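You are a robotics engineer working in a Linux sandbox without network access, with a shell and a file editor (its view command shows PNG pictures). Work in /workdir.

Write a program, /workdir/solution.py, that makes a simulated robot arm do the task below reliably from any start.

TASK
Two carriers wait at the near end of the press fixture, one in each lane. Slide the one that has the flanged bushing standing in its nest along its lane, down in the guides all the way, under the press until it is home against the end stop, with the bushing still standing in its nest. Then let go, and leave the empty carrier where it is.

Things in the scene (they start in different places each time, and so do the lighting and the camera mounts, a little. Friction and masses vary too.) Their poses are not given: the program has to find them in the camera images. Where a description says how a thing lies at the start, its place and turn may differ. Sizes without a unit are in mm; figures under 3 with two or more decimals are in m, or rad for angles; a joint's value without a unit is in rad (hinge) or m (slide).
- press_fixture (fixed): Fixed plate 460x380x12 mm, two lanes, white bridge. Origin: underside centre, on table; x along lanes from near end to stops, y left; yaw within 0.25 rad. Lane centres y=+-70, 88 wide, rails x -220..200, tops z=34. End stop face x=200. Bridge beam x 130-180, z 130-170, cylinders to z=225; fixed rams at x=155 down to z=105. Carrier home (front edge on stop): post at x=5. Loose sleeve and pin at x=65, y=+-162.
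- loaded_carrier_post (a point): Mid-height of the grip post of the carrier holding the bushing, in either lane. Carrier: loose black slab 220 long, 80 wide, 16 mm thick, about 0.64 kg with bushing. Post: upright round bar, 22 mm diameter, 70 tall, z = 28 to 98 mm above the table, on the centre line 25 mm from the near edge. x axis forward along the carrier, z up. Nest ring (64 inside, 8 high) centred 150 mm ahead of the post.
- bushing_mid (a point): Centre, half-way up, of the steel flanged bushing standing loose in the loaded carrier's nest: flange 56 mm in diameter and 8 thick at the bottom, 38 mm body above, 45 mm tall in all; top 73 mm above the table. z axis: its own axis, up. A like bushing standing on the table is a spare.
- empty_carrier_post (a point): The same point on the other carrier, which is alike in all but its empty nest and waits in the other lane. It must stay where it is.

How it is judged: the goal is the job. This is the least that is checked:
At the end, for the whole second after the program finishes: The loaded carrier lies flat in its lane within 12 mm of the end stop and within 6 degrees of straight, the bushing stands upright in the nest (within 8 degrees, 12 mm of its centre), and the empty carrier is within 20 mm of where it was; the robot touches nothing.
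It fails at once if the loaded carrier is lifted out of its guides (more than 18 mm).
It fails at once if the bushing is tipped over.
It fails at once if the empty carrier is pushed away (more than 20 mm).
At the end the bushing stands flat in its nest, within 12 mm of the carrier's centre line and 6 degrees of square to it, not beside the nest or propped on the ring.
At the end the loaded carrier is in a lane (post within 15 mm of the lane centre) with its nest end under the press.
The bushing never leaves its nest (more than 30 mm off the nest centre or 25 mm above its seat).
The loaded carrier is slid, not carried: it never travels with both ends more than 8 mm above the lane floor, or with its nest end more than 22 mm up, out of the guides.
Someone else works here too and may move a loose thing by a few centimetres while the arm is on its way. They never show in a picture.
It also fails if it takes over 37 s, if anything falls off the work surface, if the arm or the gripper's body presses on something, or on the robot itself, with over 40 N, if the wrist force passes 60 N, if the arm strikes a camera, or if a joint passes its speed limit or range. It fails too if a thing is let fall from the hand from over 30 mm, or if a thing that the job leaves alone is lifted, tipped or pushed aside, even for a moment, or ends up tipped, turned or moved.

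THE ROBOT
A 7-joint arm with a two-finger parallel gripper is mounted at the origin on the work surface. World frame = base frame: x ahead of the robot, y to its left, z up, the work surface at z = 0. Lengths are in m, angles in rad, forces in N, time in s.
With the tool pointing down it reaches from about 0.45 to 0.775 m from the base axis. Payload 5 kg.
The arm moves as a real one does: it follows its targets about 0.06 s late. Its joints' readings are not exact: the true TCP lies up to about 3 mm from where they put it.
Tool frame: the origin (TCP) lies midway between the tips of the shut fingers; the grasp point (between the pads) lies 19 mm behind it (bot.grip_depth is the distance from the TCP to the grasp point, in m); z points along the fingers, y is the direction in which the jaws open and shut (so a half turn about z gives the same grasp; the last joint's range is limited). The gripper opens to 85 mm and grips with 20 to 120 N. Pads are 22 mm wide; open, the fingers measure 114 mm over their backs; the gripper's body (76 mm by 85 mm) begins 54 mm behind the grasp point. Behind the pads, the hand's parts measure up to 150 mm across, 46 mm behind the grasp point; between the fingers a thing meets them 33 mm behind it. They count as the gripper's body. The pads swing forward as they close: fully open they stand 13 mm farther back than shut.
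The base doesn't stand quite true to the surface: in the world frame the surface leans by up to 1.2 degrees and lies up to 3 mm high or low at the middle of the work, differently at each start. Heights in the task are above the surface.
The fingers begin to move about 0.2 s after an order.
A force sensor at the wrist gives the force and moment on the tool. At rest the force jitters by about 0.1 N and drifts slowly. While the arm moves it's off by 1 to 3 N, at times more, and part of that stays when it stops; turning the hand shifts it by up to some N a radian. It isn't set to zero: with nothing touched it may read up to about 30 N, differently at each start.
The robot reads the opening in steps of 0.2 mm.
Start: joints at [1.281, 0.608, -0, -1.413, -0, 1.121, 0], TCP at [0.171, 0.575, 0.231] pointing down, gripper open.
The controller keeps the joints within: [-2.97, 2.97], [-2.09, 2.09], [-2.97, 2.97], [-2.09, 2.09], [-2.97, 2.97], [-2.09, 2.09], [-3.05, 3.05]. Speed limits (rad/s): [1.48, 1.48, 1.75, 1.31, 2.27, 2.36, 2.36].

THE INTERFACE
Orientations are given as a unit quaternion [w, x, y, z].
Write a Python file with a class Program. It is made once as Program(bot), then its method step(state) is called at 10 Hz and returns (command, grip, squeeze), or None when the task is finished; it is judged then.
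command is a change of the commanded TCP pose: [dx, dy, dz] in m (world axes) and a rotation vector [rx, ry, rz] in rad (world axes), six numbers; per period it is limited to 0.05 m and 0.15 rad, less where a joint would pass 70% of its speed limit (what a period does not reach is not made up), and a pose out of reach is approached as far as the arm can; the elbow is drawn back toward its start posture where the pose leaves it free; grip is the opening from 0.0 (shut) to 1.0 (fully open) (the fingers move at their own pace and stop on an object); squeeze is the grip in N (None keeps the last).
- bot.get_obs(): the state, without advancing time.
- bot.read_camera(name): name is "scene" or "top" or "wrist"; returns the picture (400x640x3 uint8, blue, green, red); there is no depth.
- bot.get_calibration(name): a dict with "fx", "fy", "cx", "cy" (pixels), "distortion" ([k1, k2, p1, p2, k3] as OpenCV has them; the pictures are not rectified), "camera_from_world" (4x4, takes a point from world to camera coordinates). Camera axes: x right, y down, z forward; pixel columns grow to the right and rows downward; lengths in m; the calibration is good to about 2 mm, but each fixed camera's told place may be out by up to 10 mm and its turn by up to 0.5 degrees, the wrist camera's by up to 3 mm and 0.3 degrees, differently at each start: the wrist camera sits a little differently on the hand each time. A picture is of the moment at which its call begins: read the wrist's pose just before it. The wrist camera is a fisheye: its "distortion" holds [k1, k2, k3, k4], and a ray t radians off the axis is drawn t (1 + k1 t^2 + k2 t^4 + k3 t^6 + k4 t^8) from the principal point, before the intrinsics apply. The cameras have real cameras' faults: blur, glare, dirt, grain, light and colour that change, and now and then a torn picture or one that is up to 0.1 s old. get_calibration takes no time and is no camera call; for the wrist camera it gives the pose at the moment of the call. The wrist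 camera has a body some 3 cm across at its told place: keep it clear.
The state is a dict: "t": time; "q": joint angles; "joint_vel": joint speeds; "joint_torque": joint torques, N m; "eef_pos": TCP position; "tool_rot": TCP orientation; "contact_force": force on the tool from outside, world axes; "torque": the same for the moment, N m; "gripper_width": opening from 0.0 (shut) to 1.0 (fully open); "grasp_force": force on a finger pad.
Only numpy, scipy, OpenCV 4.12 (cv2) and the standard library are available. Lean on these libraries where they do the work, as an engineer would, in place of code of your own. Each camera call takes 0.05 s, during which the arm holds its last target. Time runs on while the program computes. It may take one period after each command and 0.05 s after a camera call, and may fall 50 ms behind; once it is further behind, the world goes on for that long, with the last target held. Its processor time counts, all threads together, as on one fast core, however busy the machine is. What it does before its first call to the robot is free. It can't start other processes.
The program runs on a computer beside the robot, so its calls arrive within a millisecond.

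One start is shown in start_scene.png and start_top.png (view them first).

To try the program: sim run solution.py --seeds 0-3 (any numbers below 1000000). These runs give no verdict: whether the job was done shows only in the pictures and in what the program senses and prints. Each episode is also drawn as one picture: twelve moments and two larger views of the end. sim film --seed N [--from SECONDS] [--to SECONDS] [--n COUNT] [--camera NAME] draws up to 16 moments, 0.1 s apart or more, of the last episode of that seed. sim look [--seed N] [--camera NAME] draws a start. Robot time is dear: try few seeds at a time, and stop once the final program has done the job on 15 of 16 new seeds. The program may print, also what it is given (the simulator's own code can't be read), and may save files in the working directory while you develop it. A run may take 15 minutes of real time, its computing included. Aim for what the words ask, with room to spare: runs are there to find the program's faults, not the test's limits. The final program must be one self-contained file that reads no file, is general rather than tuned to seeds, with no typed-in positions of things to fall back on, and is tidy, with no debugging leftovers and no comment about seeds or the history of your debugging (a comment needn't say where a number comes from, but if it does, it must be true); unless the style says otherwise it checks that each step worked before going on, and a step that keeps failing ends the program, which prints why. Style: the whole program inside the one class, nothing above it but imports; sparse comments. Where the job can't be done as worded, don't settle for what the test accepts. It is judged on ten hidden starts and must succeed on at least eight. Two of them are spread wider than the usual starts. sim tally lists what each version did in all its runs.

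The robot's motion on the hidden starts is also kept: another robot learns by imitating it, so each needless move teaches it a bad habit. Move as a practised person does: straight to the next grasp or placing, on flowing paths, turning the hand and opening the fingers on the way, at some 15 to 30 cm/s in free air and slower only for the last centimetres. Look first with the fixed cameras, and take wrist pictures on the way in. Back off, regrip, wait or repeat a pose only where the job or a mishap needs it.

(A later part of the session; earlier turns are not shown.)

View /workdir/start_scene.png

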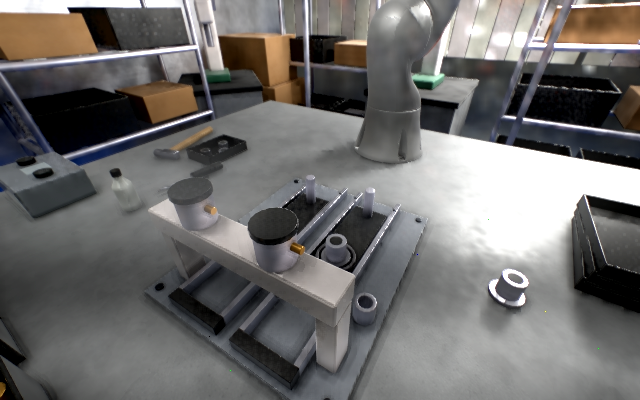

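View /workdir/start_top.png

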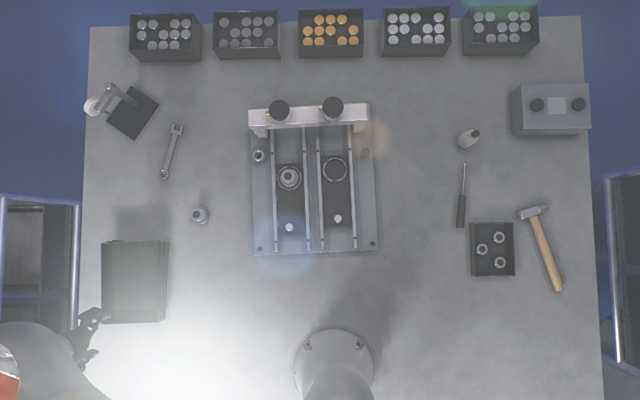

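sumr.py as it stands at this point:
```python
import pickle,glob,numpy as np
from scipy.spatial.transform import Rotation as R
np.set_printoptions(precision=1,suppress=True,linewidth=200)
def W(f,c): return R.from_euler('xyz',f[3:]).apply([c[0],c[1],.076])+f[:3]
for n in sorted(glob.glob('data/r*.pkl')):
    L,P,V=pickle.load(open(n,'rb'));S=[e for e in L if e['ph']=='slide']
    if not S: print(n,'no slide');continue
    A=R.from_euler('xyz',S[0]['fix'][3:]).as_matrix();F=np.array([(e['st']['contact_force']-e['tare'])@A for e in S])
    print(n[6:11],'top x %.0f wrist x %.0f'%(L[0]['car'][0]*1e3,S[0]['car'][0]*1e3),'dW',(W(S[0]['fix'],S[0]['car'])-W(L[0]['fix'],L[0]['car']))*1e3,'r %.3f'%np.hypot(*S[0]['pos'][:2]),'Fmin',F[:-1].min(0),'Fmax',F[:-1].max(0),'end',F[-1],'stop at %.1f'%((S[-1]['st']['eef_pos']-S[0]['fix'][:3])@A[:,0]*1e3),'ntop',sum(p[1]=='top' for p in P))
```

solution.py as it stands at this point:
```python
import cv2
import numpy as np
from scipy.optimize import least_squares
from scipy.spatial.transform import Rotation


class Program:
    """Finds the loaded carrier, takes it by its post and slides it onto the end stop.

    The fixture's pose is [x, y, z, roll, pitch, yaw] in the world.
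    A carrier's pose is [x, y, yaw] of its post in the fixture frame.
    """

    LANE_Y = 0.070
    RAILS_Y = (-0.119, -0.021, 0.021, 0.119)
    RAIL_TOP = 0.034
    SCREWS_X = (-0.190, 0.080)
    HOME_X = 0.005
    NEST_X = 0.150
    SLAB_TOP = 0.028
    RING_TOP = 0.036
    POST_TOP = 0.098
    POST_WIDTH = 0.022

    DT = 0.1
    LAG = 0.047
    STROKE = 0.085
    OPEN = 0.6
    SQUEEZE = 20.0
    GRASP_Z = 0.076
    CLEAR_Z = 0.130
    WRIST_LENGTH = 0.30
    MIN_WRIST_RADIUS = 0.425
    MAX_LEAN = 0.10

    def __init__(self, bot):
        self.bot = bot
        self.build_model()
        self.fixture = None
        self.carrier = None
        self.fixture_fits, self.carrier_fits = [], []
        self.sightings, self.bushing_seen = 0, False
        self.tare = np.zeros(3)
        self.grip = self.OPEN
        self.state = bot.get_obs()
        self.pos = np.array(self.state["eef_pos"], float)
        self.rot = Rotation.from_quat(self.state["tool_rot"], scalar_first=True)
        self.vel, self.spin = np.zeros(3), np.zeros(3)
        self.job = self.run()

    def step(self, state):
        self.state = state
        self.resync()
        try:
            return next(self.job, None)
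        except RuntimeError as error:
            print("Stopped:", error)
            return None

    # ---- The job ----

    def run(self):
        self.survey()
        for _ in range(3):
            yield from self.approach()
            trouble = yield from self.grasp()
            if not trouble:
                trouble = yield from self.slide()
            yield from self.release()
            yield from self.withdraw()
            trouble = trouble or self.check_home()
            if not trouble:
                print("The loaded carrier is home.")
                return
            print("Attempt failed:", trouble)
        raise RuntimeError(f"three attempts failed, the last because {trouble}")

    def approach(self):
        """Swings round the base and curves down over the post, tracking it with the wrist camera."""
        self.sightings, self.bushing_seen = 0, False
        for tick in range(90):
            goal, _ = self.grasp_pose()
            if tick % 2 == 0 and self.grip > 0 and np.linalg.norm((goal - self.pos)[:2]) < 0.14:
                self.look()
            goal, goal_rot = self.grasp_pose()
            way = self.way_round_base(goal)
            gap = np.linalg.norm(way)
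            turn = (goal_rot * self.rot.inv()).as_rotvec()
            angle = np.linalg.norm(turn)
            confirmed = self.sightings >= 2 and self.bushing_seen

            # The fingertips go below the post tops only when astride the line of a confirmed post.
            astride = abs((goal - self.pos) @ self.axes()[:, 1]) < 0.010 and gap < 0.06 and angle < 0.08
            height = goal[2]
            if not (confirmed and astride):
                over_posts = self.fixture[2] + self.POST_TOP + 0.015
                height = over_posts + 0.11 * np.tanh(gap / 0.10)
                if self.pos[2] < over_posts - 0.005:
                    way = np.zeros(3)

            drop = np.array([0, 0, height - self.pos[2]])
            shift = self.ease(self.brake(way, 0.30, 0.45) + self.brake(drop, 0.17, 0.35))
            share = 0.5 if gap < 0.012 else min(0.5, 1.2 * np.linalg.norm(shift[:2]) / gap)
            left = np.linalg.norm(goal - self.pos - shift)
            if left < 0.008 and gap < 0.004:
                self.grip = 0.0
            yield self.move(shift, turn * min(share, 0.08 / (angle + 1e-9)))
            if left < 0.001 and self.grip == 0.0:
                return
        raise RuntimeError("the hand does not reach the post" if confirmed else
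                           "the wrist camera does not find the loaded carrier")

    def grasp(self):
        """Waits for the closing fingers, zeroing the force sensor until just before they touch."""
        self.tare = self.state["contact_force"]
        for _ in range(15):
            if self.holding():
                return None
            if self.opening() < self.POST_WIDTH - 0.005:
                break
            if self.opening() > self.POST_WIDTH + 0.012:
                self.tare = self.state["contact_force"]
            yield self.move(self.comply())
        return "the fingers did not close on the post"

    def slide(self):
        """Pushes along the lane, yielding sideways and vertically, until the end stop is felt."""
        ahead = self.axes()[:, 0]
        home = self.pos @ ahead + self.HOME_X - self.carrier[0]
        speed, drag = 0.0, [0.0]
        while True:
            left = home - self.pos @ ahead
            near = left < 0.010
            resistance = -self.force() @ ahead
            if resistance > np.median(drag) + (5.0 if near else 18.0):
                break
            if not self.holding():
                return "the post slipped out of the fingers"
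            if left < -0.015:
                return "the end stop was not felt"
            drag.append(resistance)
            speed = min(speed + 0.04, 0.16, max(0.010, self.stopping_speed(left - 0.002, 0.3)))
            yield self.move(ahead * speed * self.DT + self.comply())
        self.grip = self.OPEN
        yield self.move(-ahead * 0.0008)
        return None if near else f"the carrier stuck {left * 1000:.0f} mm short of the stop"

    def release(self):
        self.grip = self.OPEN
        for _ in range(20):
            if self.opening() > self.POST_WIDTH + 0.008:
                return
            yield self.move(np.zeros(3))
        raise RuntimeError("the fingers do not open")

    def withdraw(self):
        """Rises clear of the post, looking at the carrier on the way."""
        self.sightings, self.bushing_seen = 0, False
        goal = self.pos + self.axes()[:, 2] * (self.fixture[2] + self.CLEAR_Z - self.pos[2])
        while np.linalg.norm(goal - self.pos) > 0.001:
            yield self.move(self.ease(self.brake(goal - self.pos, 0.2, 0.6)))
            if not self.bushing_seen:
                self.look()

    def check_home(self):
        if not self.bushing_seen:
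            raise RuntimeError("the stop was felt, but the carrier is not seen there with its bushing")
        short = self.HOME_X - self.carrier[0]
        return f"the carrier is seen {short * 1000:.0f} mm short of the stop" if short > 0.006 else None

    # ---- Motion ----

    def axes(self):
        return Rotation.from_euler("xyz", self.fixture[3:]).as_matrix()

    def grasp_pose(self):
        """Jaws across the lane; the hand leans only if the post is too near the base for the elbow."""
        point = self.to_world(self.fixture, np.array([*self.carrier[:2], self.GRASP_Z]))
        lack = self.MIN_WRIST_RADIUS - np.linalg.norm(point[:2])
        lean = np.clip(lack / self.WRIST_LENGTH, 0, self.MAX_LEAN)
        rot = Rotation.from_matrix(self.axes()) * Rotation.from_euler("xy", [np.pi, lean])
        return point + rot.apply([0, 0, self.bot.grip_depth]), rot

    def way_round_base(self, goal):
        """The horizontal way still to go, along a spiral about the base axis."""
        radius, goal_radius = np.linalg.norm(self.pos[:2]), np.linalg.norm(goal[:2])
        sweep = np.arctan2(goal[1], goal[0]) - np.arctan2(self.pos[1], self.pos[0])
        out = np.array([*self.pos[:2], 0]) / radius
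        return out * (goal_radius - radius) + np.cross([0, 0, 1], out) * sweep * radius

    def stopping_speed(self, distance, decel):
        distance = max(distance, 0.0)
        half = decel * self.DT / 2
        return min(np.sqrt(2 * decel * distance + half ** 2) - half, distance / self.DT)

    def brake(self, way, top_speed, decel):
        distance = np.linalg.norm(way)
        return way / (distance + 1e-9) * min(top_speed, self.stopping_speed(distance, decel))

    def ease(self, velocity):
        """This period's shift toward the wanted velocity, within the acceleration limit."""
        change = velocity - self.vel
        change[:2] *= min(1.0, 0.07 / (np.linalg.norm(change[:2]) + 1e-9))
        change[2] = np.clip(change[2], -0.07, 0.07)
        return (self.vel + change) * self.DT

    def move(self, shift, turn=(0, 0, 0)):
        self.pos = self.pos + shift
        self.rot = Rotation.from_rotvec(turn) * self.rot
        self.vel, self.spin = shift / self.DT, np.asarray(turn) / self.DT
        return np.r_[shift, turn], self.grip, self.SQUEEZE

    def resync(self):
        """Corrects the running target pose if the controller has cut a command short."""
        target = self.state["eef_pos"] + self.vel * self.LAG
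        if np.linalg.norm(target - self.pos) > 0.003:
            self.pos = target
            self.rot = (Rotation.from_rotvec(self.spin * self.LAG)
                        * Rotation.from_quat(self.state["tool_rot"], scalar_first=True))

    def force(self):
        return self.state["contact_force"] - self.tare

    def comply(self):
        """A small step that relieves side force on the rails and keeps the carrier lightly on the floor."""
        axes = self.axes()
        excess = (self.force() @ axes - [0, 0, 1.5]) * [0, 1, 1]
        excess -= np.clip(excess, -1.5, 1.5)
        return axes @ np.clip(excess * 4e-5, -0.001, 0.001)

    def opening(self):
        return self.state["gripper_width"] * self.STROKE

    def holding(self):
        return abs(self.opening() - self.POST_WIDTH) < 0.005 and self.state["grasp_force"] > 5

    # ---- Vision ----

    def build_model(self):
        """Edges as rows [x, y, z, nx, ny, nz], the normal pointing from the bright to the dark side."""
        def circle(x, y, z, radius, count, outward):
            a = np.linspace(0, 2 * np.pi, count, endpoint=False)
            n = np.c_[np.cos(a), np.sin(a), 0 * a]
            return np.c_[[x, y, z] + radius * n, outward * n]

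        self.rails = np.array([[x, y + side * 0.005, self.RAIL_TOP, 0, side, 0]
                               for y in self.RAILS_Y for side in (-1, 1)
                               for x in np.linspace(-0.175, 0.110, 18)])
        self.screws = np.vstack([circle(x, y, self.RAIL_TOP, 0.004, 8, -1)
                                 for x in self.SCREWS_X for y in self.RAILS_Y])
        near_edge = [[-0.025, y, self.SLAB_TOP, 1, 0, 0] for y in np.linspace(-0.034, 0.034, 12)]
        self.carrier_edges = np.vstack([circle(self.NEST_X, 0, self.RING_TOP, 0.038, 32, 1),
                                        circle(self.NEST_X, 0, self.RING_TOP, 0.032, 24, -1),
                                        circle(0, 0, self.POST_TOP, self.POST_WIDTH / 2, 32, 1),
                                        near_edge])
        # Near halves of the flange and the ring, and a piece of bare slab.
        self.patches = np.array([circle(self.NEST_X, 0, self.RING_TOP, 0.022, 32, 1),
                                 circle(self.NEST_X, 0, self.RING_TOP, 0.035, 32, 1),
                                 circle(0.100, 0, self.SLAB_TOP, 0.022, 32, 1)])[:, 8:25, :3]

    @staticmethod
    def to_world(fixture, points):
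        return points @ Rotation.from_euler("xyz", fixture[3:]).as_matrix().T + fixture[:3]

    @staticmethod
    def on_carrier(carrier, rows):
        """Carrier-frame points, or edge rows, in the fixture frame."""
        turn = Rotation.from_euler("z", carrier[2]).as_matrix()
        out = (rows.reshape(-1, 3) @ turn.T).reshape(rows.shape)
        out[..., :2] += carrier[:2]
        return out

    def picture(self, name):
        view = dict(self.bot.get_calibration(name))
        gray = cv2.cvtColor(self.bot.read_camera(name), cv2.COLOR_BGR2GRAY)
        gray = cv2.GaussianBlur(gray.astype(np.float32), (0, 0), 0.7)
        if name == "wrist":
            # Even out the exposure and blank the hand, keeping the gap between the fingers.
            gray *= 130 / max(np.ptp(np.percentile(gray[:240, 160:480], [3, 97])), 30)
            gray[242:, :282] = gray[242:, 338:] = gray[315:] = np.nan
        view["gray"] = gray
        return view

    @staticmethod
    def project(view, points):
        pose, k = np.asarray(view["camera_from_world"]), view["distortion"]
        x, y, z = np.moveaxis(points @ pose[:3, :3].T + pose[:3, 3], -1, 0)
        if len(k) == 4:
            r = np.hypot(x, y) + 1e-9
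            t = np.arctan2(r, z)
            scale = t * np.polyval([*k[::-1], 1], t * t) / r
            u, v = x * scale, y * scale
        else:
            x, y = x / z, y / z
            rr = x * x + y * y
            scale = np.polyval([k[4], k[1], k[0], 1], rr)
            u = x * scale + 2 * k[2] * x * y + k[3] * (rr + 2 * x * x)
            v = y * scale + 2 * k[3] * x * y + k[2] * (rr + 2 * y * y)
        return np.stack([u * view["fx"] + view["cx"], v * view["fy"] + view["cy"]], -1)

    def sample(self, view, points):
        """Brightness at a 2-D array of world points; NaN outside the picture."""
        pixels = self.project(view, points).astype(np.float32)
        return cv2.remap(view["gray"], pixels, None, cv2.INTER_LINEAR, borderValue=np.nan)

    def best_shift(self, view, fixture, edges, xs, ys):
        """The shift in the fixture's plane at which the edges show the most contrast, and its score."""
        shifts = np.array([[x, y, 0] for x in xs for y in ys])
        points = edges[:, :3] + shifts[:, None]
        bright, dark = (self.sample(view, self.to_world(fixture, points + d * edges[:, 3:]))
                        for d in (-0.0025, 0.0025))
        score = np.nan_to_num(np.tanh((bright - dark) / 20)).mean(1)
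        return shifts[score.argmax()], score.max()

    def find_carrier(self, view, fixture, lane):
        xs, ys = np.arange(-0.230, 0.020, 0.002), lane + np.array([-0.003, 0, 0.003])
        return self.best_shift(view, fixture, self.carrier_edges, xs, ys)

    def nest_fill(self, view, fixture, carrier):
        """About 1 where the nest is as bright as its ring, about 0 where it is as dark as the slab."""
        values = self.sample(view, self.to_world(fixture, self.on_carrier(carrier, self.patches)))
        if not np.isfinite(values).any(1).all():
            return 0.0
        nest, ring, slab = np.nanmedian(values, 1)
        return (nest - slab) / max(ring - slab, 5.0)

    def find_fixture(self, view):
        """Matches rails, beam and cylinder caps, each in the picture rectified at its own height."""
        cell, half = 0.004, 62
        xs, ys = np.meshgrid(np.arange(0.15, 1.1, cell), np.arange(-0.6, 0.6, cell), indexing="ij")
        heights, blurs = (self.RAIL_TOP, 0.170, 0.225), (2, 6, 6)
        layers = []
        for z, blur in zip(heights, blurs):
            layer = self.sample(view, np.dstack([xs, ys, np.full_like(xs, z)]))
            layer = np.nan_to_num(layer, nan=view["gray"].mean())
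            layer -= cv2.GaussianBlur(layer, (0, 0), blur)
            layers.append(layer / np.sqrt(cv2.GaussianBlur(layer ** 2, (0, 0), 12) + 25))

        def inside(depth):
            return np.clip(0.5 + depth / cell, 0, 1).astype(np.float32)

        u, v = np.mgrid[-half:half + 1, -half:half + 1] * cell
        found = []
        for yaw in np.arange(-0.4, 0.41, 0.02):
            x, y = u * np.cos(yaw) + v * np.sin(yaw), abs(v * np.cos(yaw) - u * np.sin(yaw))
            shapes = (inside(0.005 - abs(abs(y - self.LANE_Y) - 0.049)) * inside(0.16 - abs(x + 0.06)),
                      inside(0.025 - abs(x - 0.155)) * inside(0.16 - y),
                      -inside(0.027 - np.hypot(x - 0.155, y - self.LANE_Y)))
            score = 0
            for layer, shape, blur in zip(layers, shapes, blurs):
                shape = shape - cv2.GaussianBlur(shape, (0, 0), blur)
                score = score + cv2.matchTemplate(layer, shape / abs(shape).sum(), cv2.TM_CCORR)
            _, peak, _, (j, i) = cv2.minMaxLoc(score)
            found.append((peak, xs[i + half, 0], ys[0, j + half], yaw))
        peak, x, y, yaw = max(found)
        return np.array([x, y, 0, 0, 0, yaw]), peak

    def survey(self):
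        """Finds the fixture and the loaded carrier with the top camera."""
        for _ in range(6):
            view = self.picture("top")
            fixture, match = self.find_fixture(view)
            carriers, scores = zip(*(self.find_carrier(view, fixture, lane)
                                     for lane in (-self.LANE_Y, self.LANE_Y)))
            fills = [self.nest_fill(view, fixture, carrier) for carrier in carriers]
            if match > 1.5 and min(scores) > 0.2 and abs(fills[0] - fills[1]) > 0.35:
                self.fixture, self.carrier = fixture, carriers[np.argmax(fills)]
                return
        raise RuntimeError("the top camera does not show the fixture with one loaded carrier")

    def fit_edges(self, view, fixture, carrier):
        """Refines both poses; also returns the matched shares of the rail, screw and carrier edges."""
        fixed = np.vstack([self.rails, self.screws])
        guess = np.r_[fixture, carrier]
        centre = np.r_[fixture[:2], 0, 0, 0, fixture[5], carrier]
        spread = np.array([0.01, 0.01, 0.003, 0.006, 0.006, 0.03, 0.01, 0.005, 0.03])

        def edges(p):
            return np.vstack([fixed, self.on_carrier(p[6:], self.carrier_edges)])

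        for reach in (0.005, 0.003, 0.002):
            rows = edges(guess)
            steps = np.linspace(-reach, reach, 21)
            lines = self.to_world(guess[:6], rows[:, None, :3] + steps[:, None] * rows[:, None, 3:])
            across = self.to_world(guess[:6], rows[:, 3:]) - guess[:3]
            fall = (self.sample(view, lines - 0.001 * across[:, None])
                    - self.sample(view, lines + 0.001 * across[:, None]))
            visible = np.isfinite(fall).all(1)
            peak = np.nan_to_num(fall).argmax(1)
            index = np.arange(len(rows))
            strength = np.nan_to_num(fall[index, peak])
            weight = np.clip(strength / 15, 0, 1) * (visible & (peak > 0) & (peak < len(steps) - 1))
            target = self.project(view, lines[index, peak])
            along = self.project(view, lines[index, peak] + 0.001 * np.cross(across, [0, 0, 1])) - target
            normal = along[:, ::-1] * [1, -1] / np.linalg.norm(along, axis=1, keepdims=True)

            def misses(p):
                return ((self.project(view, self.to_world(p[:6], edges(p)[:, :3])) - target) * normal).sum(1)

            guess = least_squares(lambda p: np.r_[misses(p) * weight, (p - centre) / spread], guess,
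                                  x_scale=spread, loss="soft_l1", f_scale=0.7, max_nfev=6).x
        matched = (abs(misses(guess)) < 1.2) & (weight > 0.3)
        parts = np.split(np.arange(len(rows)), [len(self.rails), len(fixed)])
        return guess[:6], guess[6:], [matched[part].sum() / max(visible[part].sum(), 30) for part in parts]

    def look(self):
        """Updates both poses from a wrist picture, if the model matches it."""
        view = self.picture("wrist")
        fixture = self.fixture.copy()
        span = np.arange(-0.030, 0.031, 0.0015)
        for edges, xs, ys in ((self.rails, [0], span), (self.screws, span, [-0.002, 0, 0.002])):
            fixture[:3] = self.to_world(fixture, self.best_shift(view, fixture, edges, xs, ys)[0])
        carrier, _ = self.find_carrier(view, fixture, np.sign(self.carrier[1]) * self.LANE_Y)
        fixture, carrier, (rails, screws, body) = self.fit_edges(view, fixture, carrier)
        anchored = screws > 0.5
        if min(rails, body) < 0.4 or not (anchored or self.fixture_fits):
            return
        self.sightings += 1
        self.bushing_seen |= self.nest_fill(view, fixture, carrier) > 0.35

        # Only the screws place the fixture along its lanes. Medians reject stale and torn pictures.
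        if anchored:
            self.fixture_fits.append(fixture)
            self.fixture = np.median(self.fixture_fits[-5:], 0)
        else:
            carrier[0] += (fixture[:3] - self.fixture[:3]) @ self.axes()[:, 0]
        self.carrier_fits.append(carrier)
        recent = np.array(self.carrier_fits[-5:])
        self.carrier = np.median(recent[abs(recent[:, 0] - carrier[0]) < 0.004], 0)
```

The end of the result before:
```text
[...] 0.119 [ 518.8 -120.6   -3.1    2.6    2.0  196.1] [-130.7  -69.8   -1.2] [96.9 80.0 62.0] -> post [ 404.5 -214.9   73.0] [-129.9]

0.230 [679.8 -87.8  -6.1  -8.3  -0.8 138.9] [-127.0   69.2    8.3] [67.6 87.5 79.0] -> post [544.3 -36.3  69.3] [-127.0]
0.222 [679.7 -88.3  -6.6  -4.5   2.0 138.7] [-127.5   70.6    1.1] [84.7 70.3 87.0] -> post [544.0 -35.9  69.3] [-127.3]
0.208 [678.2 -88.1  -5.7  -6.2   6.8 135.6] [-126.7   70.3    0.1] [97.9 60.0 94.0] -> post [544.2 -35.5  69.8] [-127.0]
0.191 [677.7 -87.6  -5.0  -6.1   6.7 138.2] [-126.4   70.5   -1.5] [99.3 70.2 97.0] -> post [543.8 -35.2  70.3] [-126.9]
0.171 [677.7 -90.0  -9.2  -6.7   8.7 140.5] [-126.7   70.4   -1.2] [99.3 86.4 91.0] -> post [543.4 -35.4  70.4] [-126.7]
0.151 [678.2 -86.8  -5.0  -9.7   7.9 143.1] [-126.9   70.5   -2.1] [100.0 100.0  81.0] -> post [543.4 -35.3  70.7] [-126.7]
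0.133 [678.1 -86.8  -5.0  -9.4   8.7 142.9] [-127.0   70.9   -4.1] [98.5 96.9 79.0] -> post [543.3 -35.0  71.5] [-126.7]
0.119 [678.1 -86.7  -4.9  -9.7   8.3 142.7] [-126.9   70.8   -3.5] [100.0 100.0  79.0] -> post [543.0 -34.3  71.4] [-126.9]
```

```bash
cd /workdir; python3 - <<'E'
s=open('solution.py').read()
s=s.replace("screws > 0.5","screws > 0.42").replace("left - 0.002, 0.3","left - 0.003, 0.3")
s=s.replace("height = over_posts + 0.11 * np.tanh(gap / 0.10)","height = over_posts + max(0.11 * np.tanh(gap / 0.10), 0.0 if confirmed else 0.06)")
open('solution.py','w').write(s)
E
cat >> sumr.py <<'E'
    G=[e['r'][1] for e in L if e['r'] is not None];D=np.array([e['r'][0][:3] for e in L if e['r'] is not None and e['ph']=='approach'])
    print('      grip changes',int((np.diff(G)!=0).sum()),'max xy step in last 5 (mm) %.1f'%(np.linalg.norm(D[-5:,:2],axis=1).max()*1e3),'end',V[-1][2]*1e3,'anchored',sum(v[3][1]>.42 for v in V),'/',len(V))
E
rm data/r*; cat solution.py wrap.txt > dev.py; sim run dev.py --seeds 112 | head -4;  sim run dev.py --seeds 200-215 | grep -v -e drawn -e printed | cut -c1-130; python3 sumr.py
```

```text
seed 112: ran (7.76 s, 0.11 s of it while the program computed)
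  peaks (forces smoothed over 0.04 s; joint_speed as a share of its limit): {'wrist_N': 13.79, 'joint_speed': 0.45}
  printed:
    The loaded carrier is home.
seed 200: ran (7.72 s, 0.12 s of it while the program computed)
  peaks (forces smoothed over 0.04 s; joint_speed as a share of its limit): {'wrist_N': 22.29, 'joint_speed': 0.43}
    The loaded carrier is home.
    12496 x [-132, -132, -133, -133, -133, -134, 5] minshare [0.73, 0.77, 0.66, 0.71, 0.65, 0.27, 0.66] fill [0.8, 0.5, 0.7] last 
seed 201: ran (8.12 s, 0.12 s of it while the program computed)
  peaks (forces smoothed over 0.04 s; joint_speed as a share of its limit): {'wrist_N': 19.4, 'joint_speed': 0.47}
    The loaded carrier is home.
    43194 x [-133, -133, -133, -134, -134, -134, 4] minshare [0.7, 0.81, 0.78, 0.72, 0.4, 0.27, 0.66] fill [0.9, 1.2, 1.5] last [[
seed 202: ran (8.41 s, 0.11 s of it while the program computed)
  peaks (forces smoothed over 0.04 s; joint_speed as a share of its limit): {'wrist_N': 8.05, 'joint_speed': 0.42}
    The loaded carrier is home.
    08937 x [-147, -146, -146, -146, -147, -147, 5] minshare [0.56, 0.66, 0.72, 0.72, 0.37, 0.27, 0.75] fill [1.2, 1.3, 1.5] last 
seed 203: ran (7.97 s, 0.12 s of it while the program computed)
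  peaks (forces smoothed over 0.04 s; joint_speed as a share of its limit): {'wrist_N': 19.9, 'joint_speed': 0.44}
    The loaded carrier is home.
    68594 x [-143, -142, -143, -143, -143, -144, -143, 5] minshare [0.64, 0.78, 0.83, 0.82, 0.53, 0.27, 0.2, 0.62] fill [1.3, 1.2,
seed 204: ran (7.81 s, 0.11 s of it while the program computed)
  peaks (forces smoothed over 0.04 s; joint_speed as a share of its limit): {'wrist_N': 20.55, 'joint_speed': 0.48}
    The loaded carrier is home.
    01274 x [-154, -155, -154, -154, -154, -155, 5] minshare [0.38, 0.59, 0.75, 0.84, 0.68, 0.2, 0.71] fill [1.0, 0.9, 0.9] last [
seed 205: ran (7.67 s, 0.12 s of it while the program computed)
  peaks (forces smoothed over 0.04 s; joint_speed as a share of its limit): {'wrist_N': 7.54, 'joint_speed': 0.45}
    The loaded carrier is home.
    18936 x [-138, -138, -138, -139, -139, -140, -139, 5] minshare [0.67, 0.75, 0.77, 0.71, 0.7, 0.27, 0.27, 0.68] fill [1.5, 1.3,
seed 206: ran (8.12 s, 0.12 s of it while the program computed)
  peaks (forces smoothed over 0.04 s; joint_speed as a share of its limit): {'wrist_N': 17.78, 'joint_speed': 0.43}
    The loaded carrier is home.
    87333 x [-130, -130, -130, -130, -131, -131, 5] minshare [0.74, 0.72, 0.71, 0.76, 0.67, 0.27, 0.64] fill [1.1, 1.1, 1.0] last 
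seed 207: ran (8.7 s, 0.1 s of it while the program computed)
  peaks (forces smoothed over 0.04 s; joint_speed as a share of its limit): {'wrist_N': 14.55, 'joint_speed': 0.37}
    The loaded carrier is home.
    15313 x [-129, -128, -128, -129, -129, -129, 5] minshare [0.75, 0.69, 0.64, 0.8, 0.72, 0.27, 0.65] fill [1.1, 1.1, 1.2] last [
seed 208: ran (8.07 s, 0.07 s of it while the program computed)
  peaks (forces smoothed over 0.04 s; joint_speed as a share of its limit): {'wrist_N': 19.71, 'joint_speed': 0.46}
    The loaded carrier is home.
    52913 x [-144, -144, -144, -144, -145, -145, 4] minshare [0.62, 0.61, 0.78, 0.76, 0.27, 0.23, 0.68] fill [1.0, 0.8, 0.6] last 
seed 209: ran (7.63 s, 0.13 s of it while the program computed)
  peaks (forces smoothed over 0.04 s; joint_speed as a share of its limit): {'wrist_N': 7.82, 'joint_speed': 0.4}
    The loaded carrier is home.
    92054 x [-145, -145, -145, -145, -146, -146, 5] minshare [0.43, 0.59, 0.69, 0.73, 0.27, 0.2, 0.59] fill [1.4, 1.3, 0.8] last [
seed 210: ran (7.75 s, 0.05 s of it while the program computed)
  peaks (forces smoothed over 0.04 s; joint_speed as a share of its limit): {'wrist_N': 7.55, 'joint_speed': 0.4}
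    The loaded carrier is home.
    23782 x [-149, -149, -149, -148, -149, -149, 4] minshare [0.8, 0.75, 0.8, 0.71, 0.27, 0.2, 0.58] fill [1.4, 0.8, 2.0] last [[ 
seed 211: ran (8.11 s, 0.11 s of it while the program computed)
  peaks (forces smoothed over 0.04 s; joint_speed as a share of its limit): {'wrist_N': 7.57, 'joint_speed': 0.41}
    The loaded carrier is home.
    58052 x [-142, -142, -142, -142, -142, -142, 5] minshare [0.51, 0.75, 0.83, 0.74, 0.27, 0.27, 0.73] fill [1.0, 0.9, 1.5] last 
seed 212: ran (8.14 s, 0.14 s of it while the program computed)
  peaks (forces smoothed over 0.04 s; joint_speed as a share of its limit): {'wrist_N': 14.42, 'joint_speed': 0.38}
    The loaded carrier is home.
    73317 x [-126, -125, -125, -125, -125, -125, 5] minshare [0.65, 0.53, 0.7, 0.78, 0.76, 0.27, 0.76] fill [0.5, 0.6, 0.5] last [
seed 213: ran (7.86 s, 0.11 s of it while the program computed)
  peaks (forces smoothed over 0.04 s; joint_speed as a share of its limit): {'wrist_N': 15.35, 'joint_speed': 0.44}
    The loaded carrier is home.
    95161 x [-139, -140, -140, -140, -140, -141, -141, 5] minshare [0.39, 0.42, 0.62, 0.8, 0.77, 0.27, 0.27, 0.62] fill [1.4, 1.3,
seed 214: ran (8.84 s, 0.14 s of it while the program computed)
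  peaks (forces smoothed over 0.04 s; joint_speed as a share of its limit): {'wrist_N': 11.11, 'joint_speed': 0.38}
    The loaded carrier is home.
    54592 x [-138, -137, -137, -138, -136, -138, 4] minshare [0.48, 0.6, 0.75, 0.63, 0.27, 0.27, 0.61] fill [1.0, 0.8, 0.8] last [
seed 215: ran (8.01 s, 0.11 s of it while the program computed)
  peaks (forces smoothed over 0.04 s; joint_speed as a share of its limit): {'wrist_N': 11.6, 'joint_speed': 0.44}
    The loaded carrier is home.
    54988 x [-134, -134, -135, -135, -135, -134, 5] minshare [0.62, 0.64, 0.8, 0.74, 0.27, 0.27, 0.71] fill [0.9, 1.1, 0.8] last [
16 run
01274 top x -152 wrist x -154 dW [-7.4  6.6 -1.9] r 0.575 Fmin [-6.8 -0.7 -2.5] Fmax [-1.1  0.8  1.9] end [-18.7   0.5   9.3] stop at 5.6 ntop 1
      grip changes 2 max xy step in last 5 (mm) 0.1 end [ 4.8 70.7 -2.2] anchored 6 / 7
08937 top x -136 wrist x -146 dW [-6.4  3.3 -8.4] r 0.495 Fmin [-1.9 -0.8 -3. ] Fmax [-0.   0.7  3. ] end [-6.6  0.2  3.4] stop at 5.4 ntop 1
      grip changes 2 max xy step in last 5 (mm) 0.2 end [  4.6 -69.7  -3.5] anchored 5 / 7
12496 top x -120 wrist x -133 dW [ 5.4  6.9 -3.3] r 0.545 Fmin [-5.8 -0.7 -2.7] Fmax [-0.9  1.   2.1] end [-18.6  -1.2  11.9] stop at 4.3 ntop 1
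      grip changes 2 max xy step in last 5 (mm) 0.1 end [ 4.9 72.1 -8.9] anchored 6 / 7
15313 top x -128 wrist x -129 dW [10.7  3.3 -0.9] r 0.471 Fmin [-3.4 -0.8 -2.7] Fmax [0.1 1.4 3. ] end [-12.7   0.1   7.7] stop at 4.9 ntop 1
      grip changes 2 max xy step in last 5 (mm) 0.1 end [  4.9 -69.2  -8.4] anchored 6 / 7
18936 top x -134 wrist x -139 dW [ 0.8 -4.9 -2.8] r 0.559 Fmin [-2.8 -0.9 -2.5] Fmax [-0.2  1.3  2.6] end [-7.5  0.1  2.8] stop at 4.3 ntop 1
      grip changes 2 max xy step in last 5 (mm) 0.5 end [ 4.9 70.4 -0.7] anchored 6 / 8
23782 top x -140 wrist x -149 dW [ 0.6 15.9 -4.8] r 0.444 Fmin [-2.3 -1.  -2.9] Fmax [-0.3  0.8  3. ] end [-6.6  0.7  2.6] stop at 4.1 ntop 1
      grip changes 2 max xy step in last 5 (mm) 0.4 end [ 4.3 68.8 10. ] anchored 5 / 7
43194 top x -126 wrist x -134 dW [ 1.2 -5.3 -6.9] r 0.556 Fmin [-4.3 -1.2 -2.2] Fmax [-1.   1.3  3.7] end [-17.3   0.5   8.7] stop at 4.4 ntop 1
      grip changes 2 max xy step in last 5 (mm) 0.4 end [ 4.5 68.8  6.6] anchored 5 / 7
52913 top x -136 wrist x -144 dW [ 4.2 -1.3 -2.8] r 0.528 Fmin [-3.2 -0.6 -3.6] Fmax [-1.1  2.3  2.7] end [-17.8   2.1   9.7] stop at 4.6 ntop 1
      grip changes 2 max xy step in last 5 (mm) 0.3 end [  4.  -72.3   8.8] anchored 5 / 7
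54592 top x -128 wrist x -137 dW [ 6.1  3.1 -6.3] r 0.520 Fmin [-3.7 -0.7  1.6] Fmax [-0.3  1.1  6.7] end [-8.7  0.7  7.2] stop at 4.6 ntop 1
      grip changes 2 max xy step in last 5 (mm) 0.4 end [  4.2 -71.5  10.1] anchored 5 / 7
54988 top x -130 wrist x -135 dW [ 4.1 -2.2 -5.8] r 0.518 Fmin [-3.2 -0.8 -0.2] Fmax [-0.7  0.5  5.4] end [-9.3  0.2  7.1] stop at 4.8 ntop 1
      grip changes 2 max xy step in last 5 (mm) 0.3 end [ 4.9 70.8 -4.8] anchored 5 / 7
58052 top x -138 wrist x -142 dW [12.5  3.7 -4.8] r 0.473 Fmin [-3.9 -0.9 -2.9] Fmax [-0.9  0.1  5. ] end [-7.4 -0.4  2.4] stop at 5.3 ntop 1
      grip changes 2 max xy step in last 5 (mm) 0.3 end [  5.1  71.3 -10.4] anchored 5 / 7
68594 top x -130 wrist x -143 dW [  2.6 -11.4  -4.8] r 0.529 Fmin [-3.  -0.7 -2. ] Fmax [-0.1  0.8  4.3] end [-16.    0.4  11.5] stop at 4.7 ntop 1
      grip changes 2 max xy step in last 5 (mm) 0.1 end [ 4.9 68.3 11.2] anchored 6 / 8
73317 top x -118 wrist x -125 dW [-5.2  5.2 -0.7] r 0.442 Fmin [-3.4 -1.5  1.1] Fmax [-0.8  0.4  5.8] end [-10.1  -0.6   9.4] stop at 4.1 ntop 1
      grip changes 2 max xy step in last 5 (mm) 0.5 end [  4.8  72.8 -17.8] anchored 6 / 7
87333 top x -122 wrist x -130 dW [ 3.5 -1.2 -6.7] r 0.519 Fmin [-2.4 -1.3 -3.1] Fmax [-0.6  1.   2.4] end [-14.9   0.6  10. ] stop at 4.8 ntop 1
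      grip changes 2 max xy step in last 5 (mm) 0.3 end [  4.6 -69.4  -1.8] anchored 6 / 7
92054 top x -142 wrist x -145 dW [-1.1  9.2 -1.1] r 0.471 Fmin [-1.5 -1.  -3. ] Fmax [0.7 0.5 2. ] end [-6.4 -0.1  2.7] stop at 5.3 ntop 1
      grip changes 2 max xy step in last 5 (mm) 0.4 end [  5.2  72.  -12. ] anchored 5 / 7
92189 top x -138 wrist x -152 dW [  0.2 -13.4  -5.3] r 0.560 Fmin [-4.7 -1.1  1.9] Fmax [-1.1  0.5  5.4] end [-12.1  -0.5   7.2] stop at 4.4 ntop 1
      grip changes 2 max xy step in last 5 (mm) 0.1 end [ 4.5 67.2 18.6] anchored 6 / 8
95161 top x -138 wrist x -140 dW [  6.8 -10.3  -1.9] r 0.518 Fmin [-2.8 -1.3 -2.2] Fmax [-0.3  0.1  3.3] end [-12.4  -0.4   7.9] stop at 4.0 ntop 1
      grip changes 2 max xy step in last 5 (mm) 0.4 end [ 5.  70.4 -4.7] anchored 6 / 8
```

```bash
cd /workdir; sim run solution.py --seeds 300-301 | grep -v drawn; python3 - <<'E'
import cv2,glob,numpy as np
o=[]
for s in [*range(200,216),300,301]:
    im=cv2.imread(glob.glob('pics/film_*_%d.png'%s)[0])
    t=np.vstack([np.hstack([im[45:225,0:300],im[495:675,900:1200]]),im[745:965,0:600]]);cv2.putText(t,str(s),(230,30),0,.9,(0,255,255),2);o.append(t)
cv2.imwrite('pics/end0.png',cv2.resize(np.vstack([np.hstack(o[i*3:i*3+3]) for i in range(6)]),None,fx=.85,fy=.85,interpolation=cv2.INTER_AREA))
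E
mkdir -p dev; mv dev*.py probe*.py rect*.py top.py off*.py ov.py show.py sumr.py wrap.txt data dev/; sim tally | tail -20; awk 'length>115' solution.py; ls
```

View /workdir/pics/end0.png

```text
seed 300: ran (8.12 s, 0.12 s of it while the program computed)
  peaks (forces smoothed over 0.04 s; joint_speed as a share of its limit): {'wrist_N': 8.3, 'joint_speed': 0.44}
  printed:
    The loaded carrier is home.
seed 301: ran (9.31 s, 0.11 s of it while the program computed)
  peaks (forces smoothed over 0.04 s; joint_speed as a share of its limit): {'wrist_N': 10.01, 'joint_speed': 0.36}
  printed:
    The loaded carrier is home.
2 run
version 1, probe.py: 12 runs, on seeds 0-11; peak wrist force 0 N, highest fall 0 mm, largest shift of a thing to be left alone 0 mm
version 2, probe2.py: 4 runs, on seeds 7-10; peak wrist force 11 N, highest fall 0 mm, largest shift of a thing to be left alone 0 mm
version 3, dev.py: 2 runs, on seeds 0-1; peak wrist force 18 N, highest fall 0 mm, largest shift of a thing to be left alone 0 mm
version 4, dev.py: 8 runs, on seeds 2-9; peak wrist force 26 N, highest fall 0 mm, largest shift of a thing to be left alone 0 mm
version 5, devA.py: 2 runs, on seeds 12-13; peak wrist force 16 N, highest fall 0 mm, largest shift of a thing to be left alone 0 mm
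version 6, devB.py: 1 runs, on seeds 14; peak wrist force 8 N, highest fall 0 mm, largest shift of a thing to be left alone 0 mm
version 7, devC.py: 1 runs, on seeds 13; peak wrist force 20 N, highest fall 0 mm, largest shift of a thing to be left alone 0 mm
version 8, solution.py: 16 runs, on seeds 100-115; peak wrist force 32 N, highest fall 0 mm, largest shift of a thing to be left alone 0 mm
version 9, dev.py: 1 runs, on seeds 112; peak wrist force 32 N, highest fall 0 mm, largest shift of a thing to be left alone 0 mm
version 10, dev.py: 17 runs, on seeds 112,200-215; peak wrist force 22 N, highest fall 0 mm, largest shift of a thing to be left alone 0 mm
version 11, solution.py as it stands: 2 runs, on seeds 300-301; peak wrist force 10 N, highest fall 0 mm, largest shift of a thing to be left alone 0 mm
dev
pics
solution.py
start_scene.png
start_top.png
```

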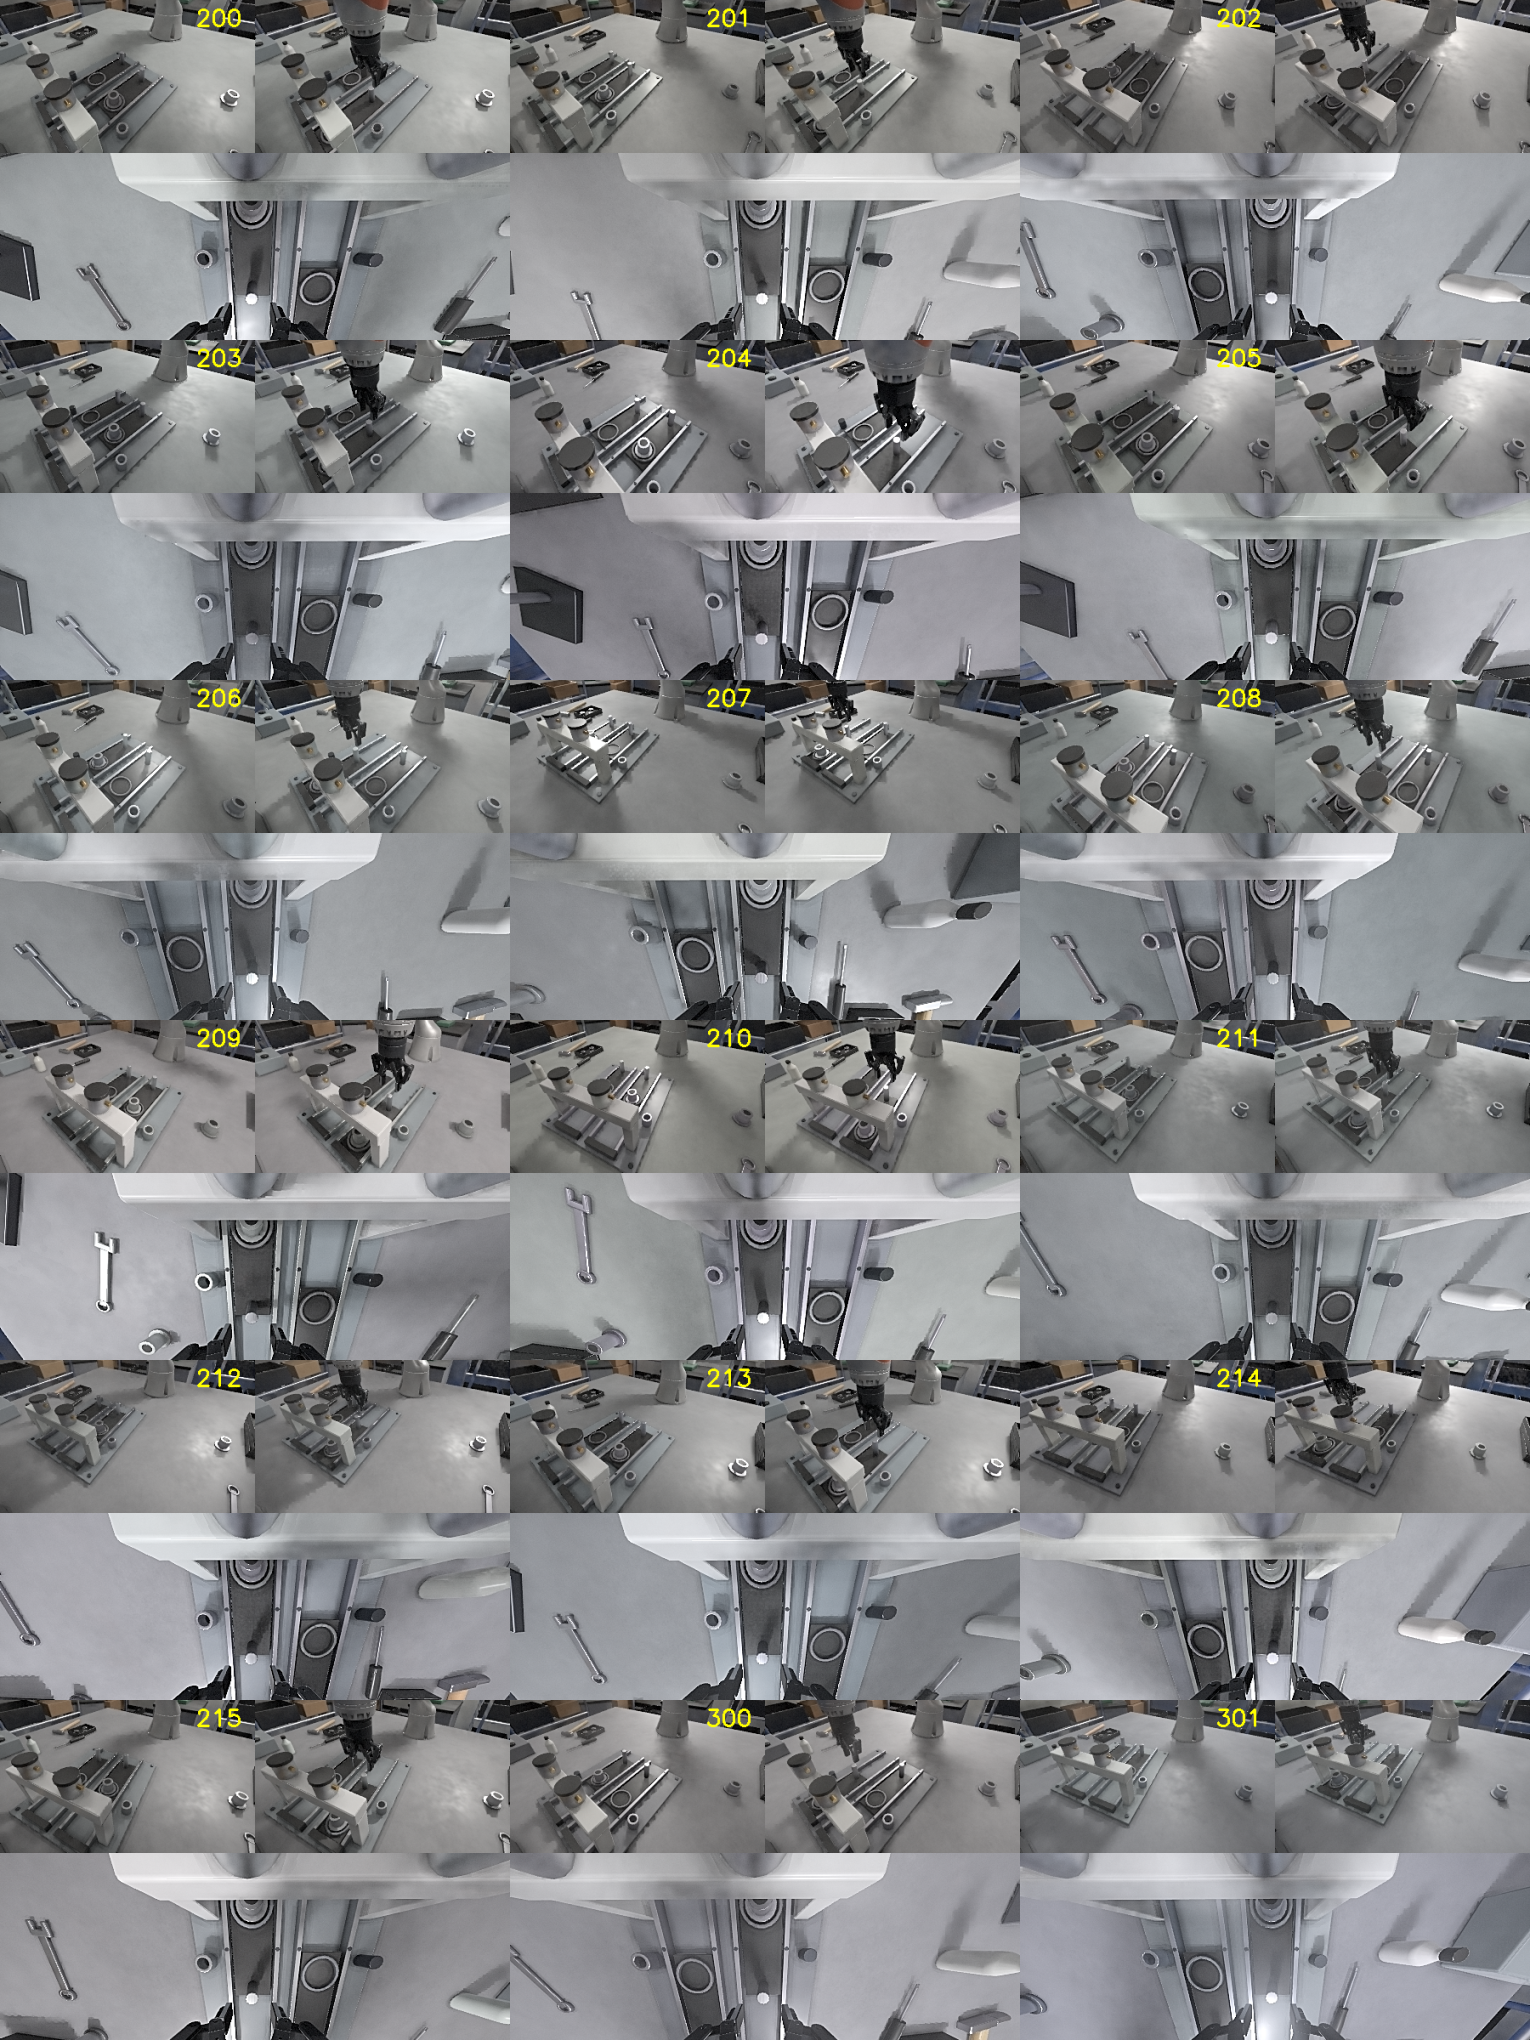

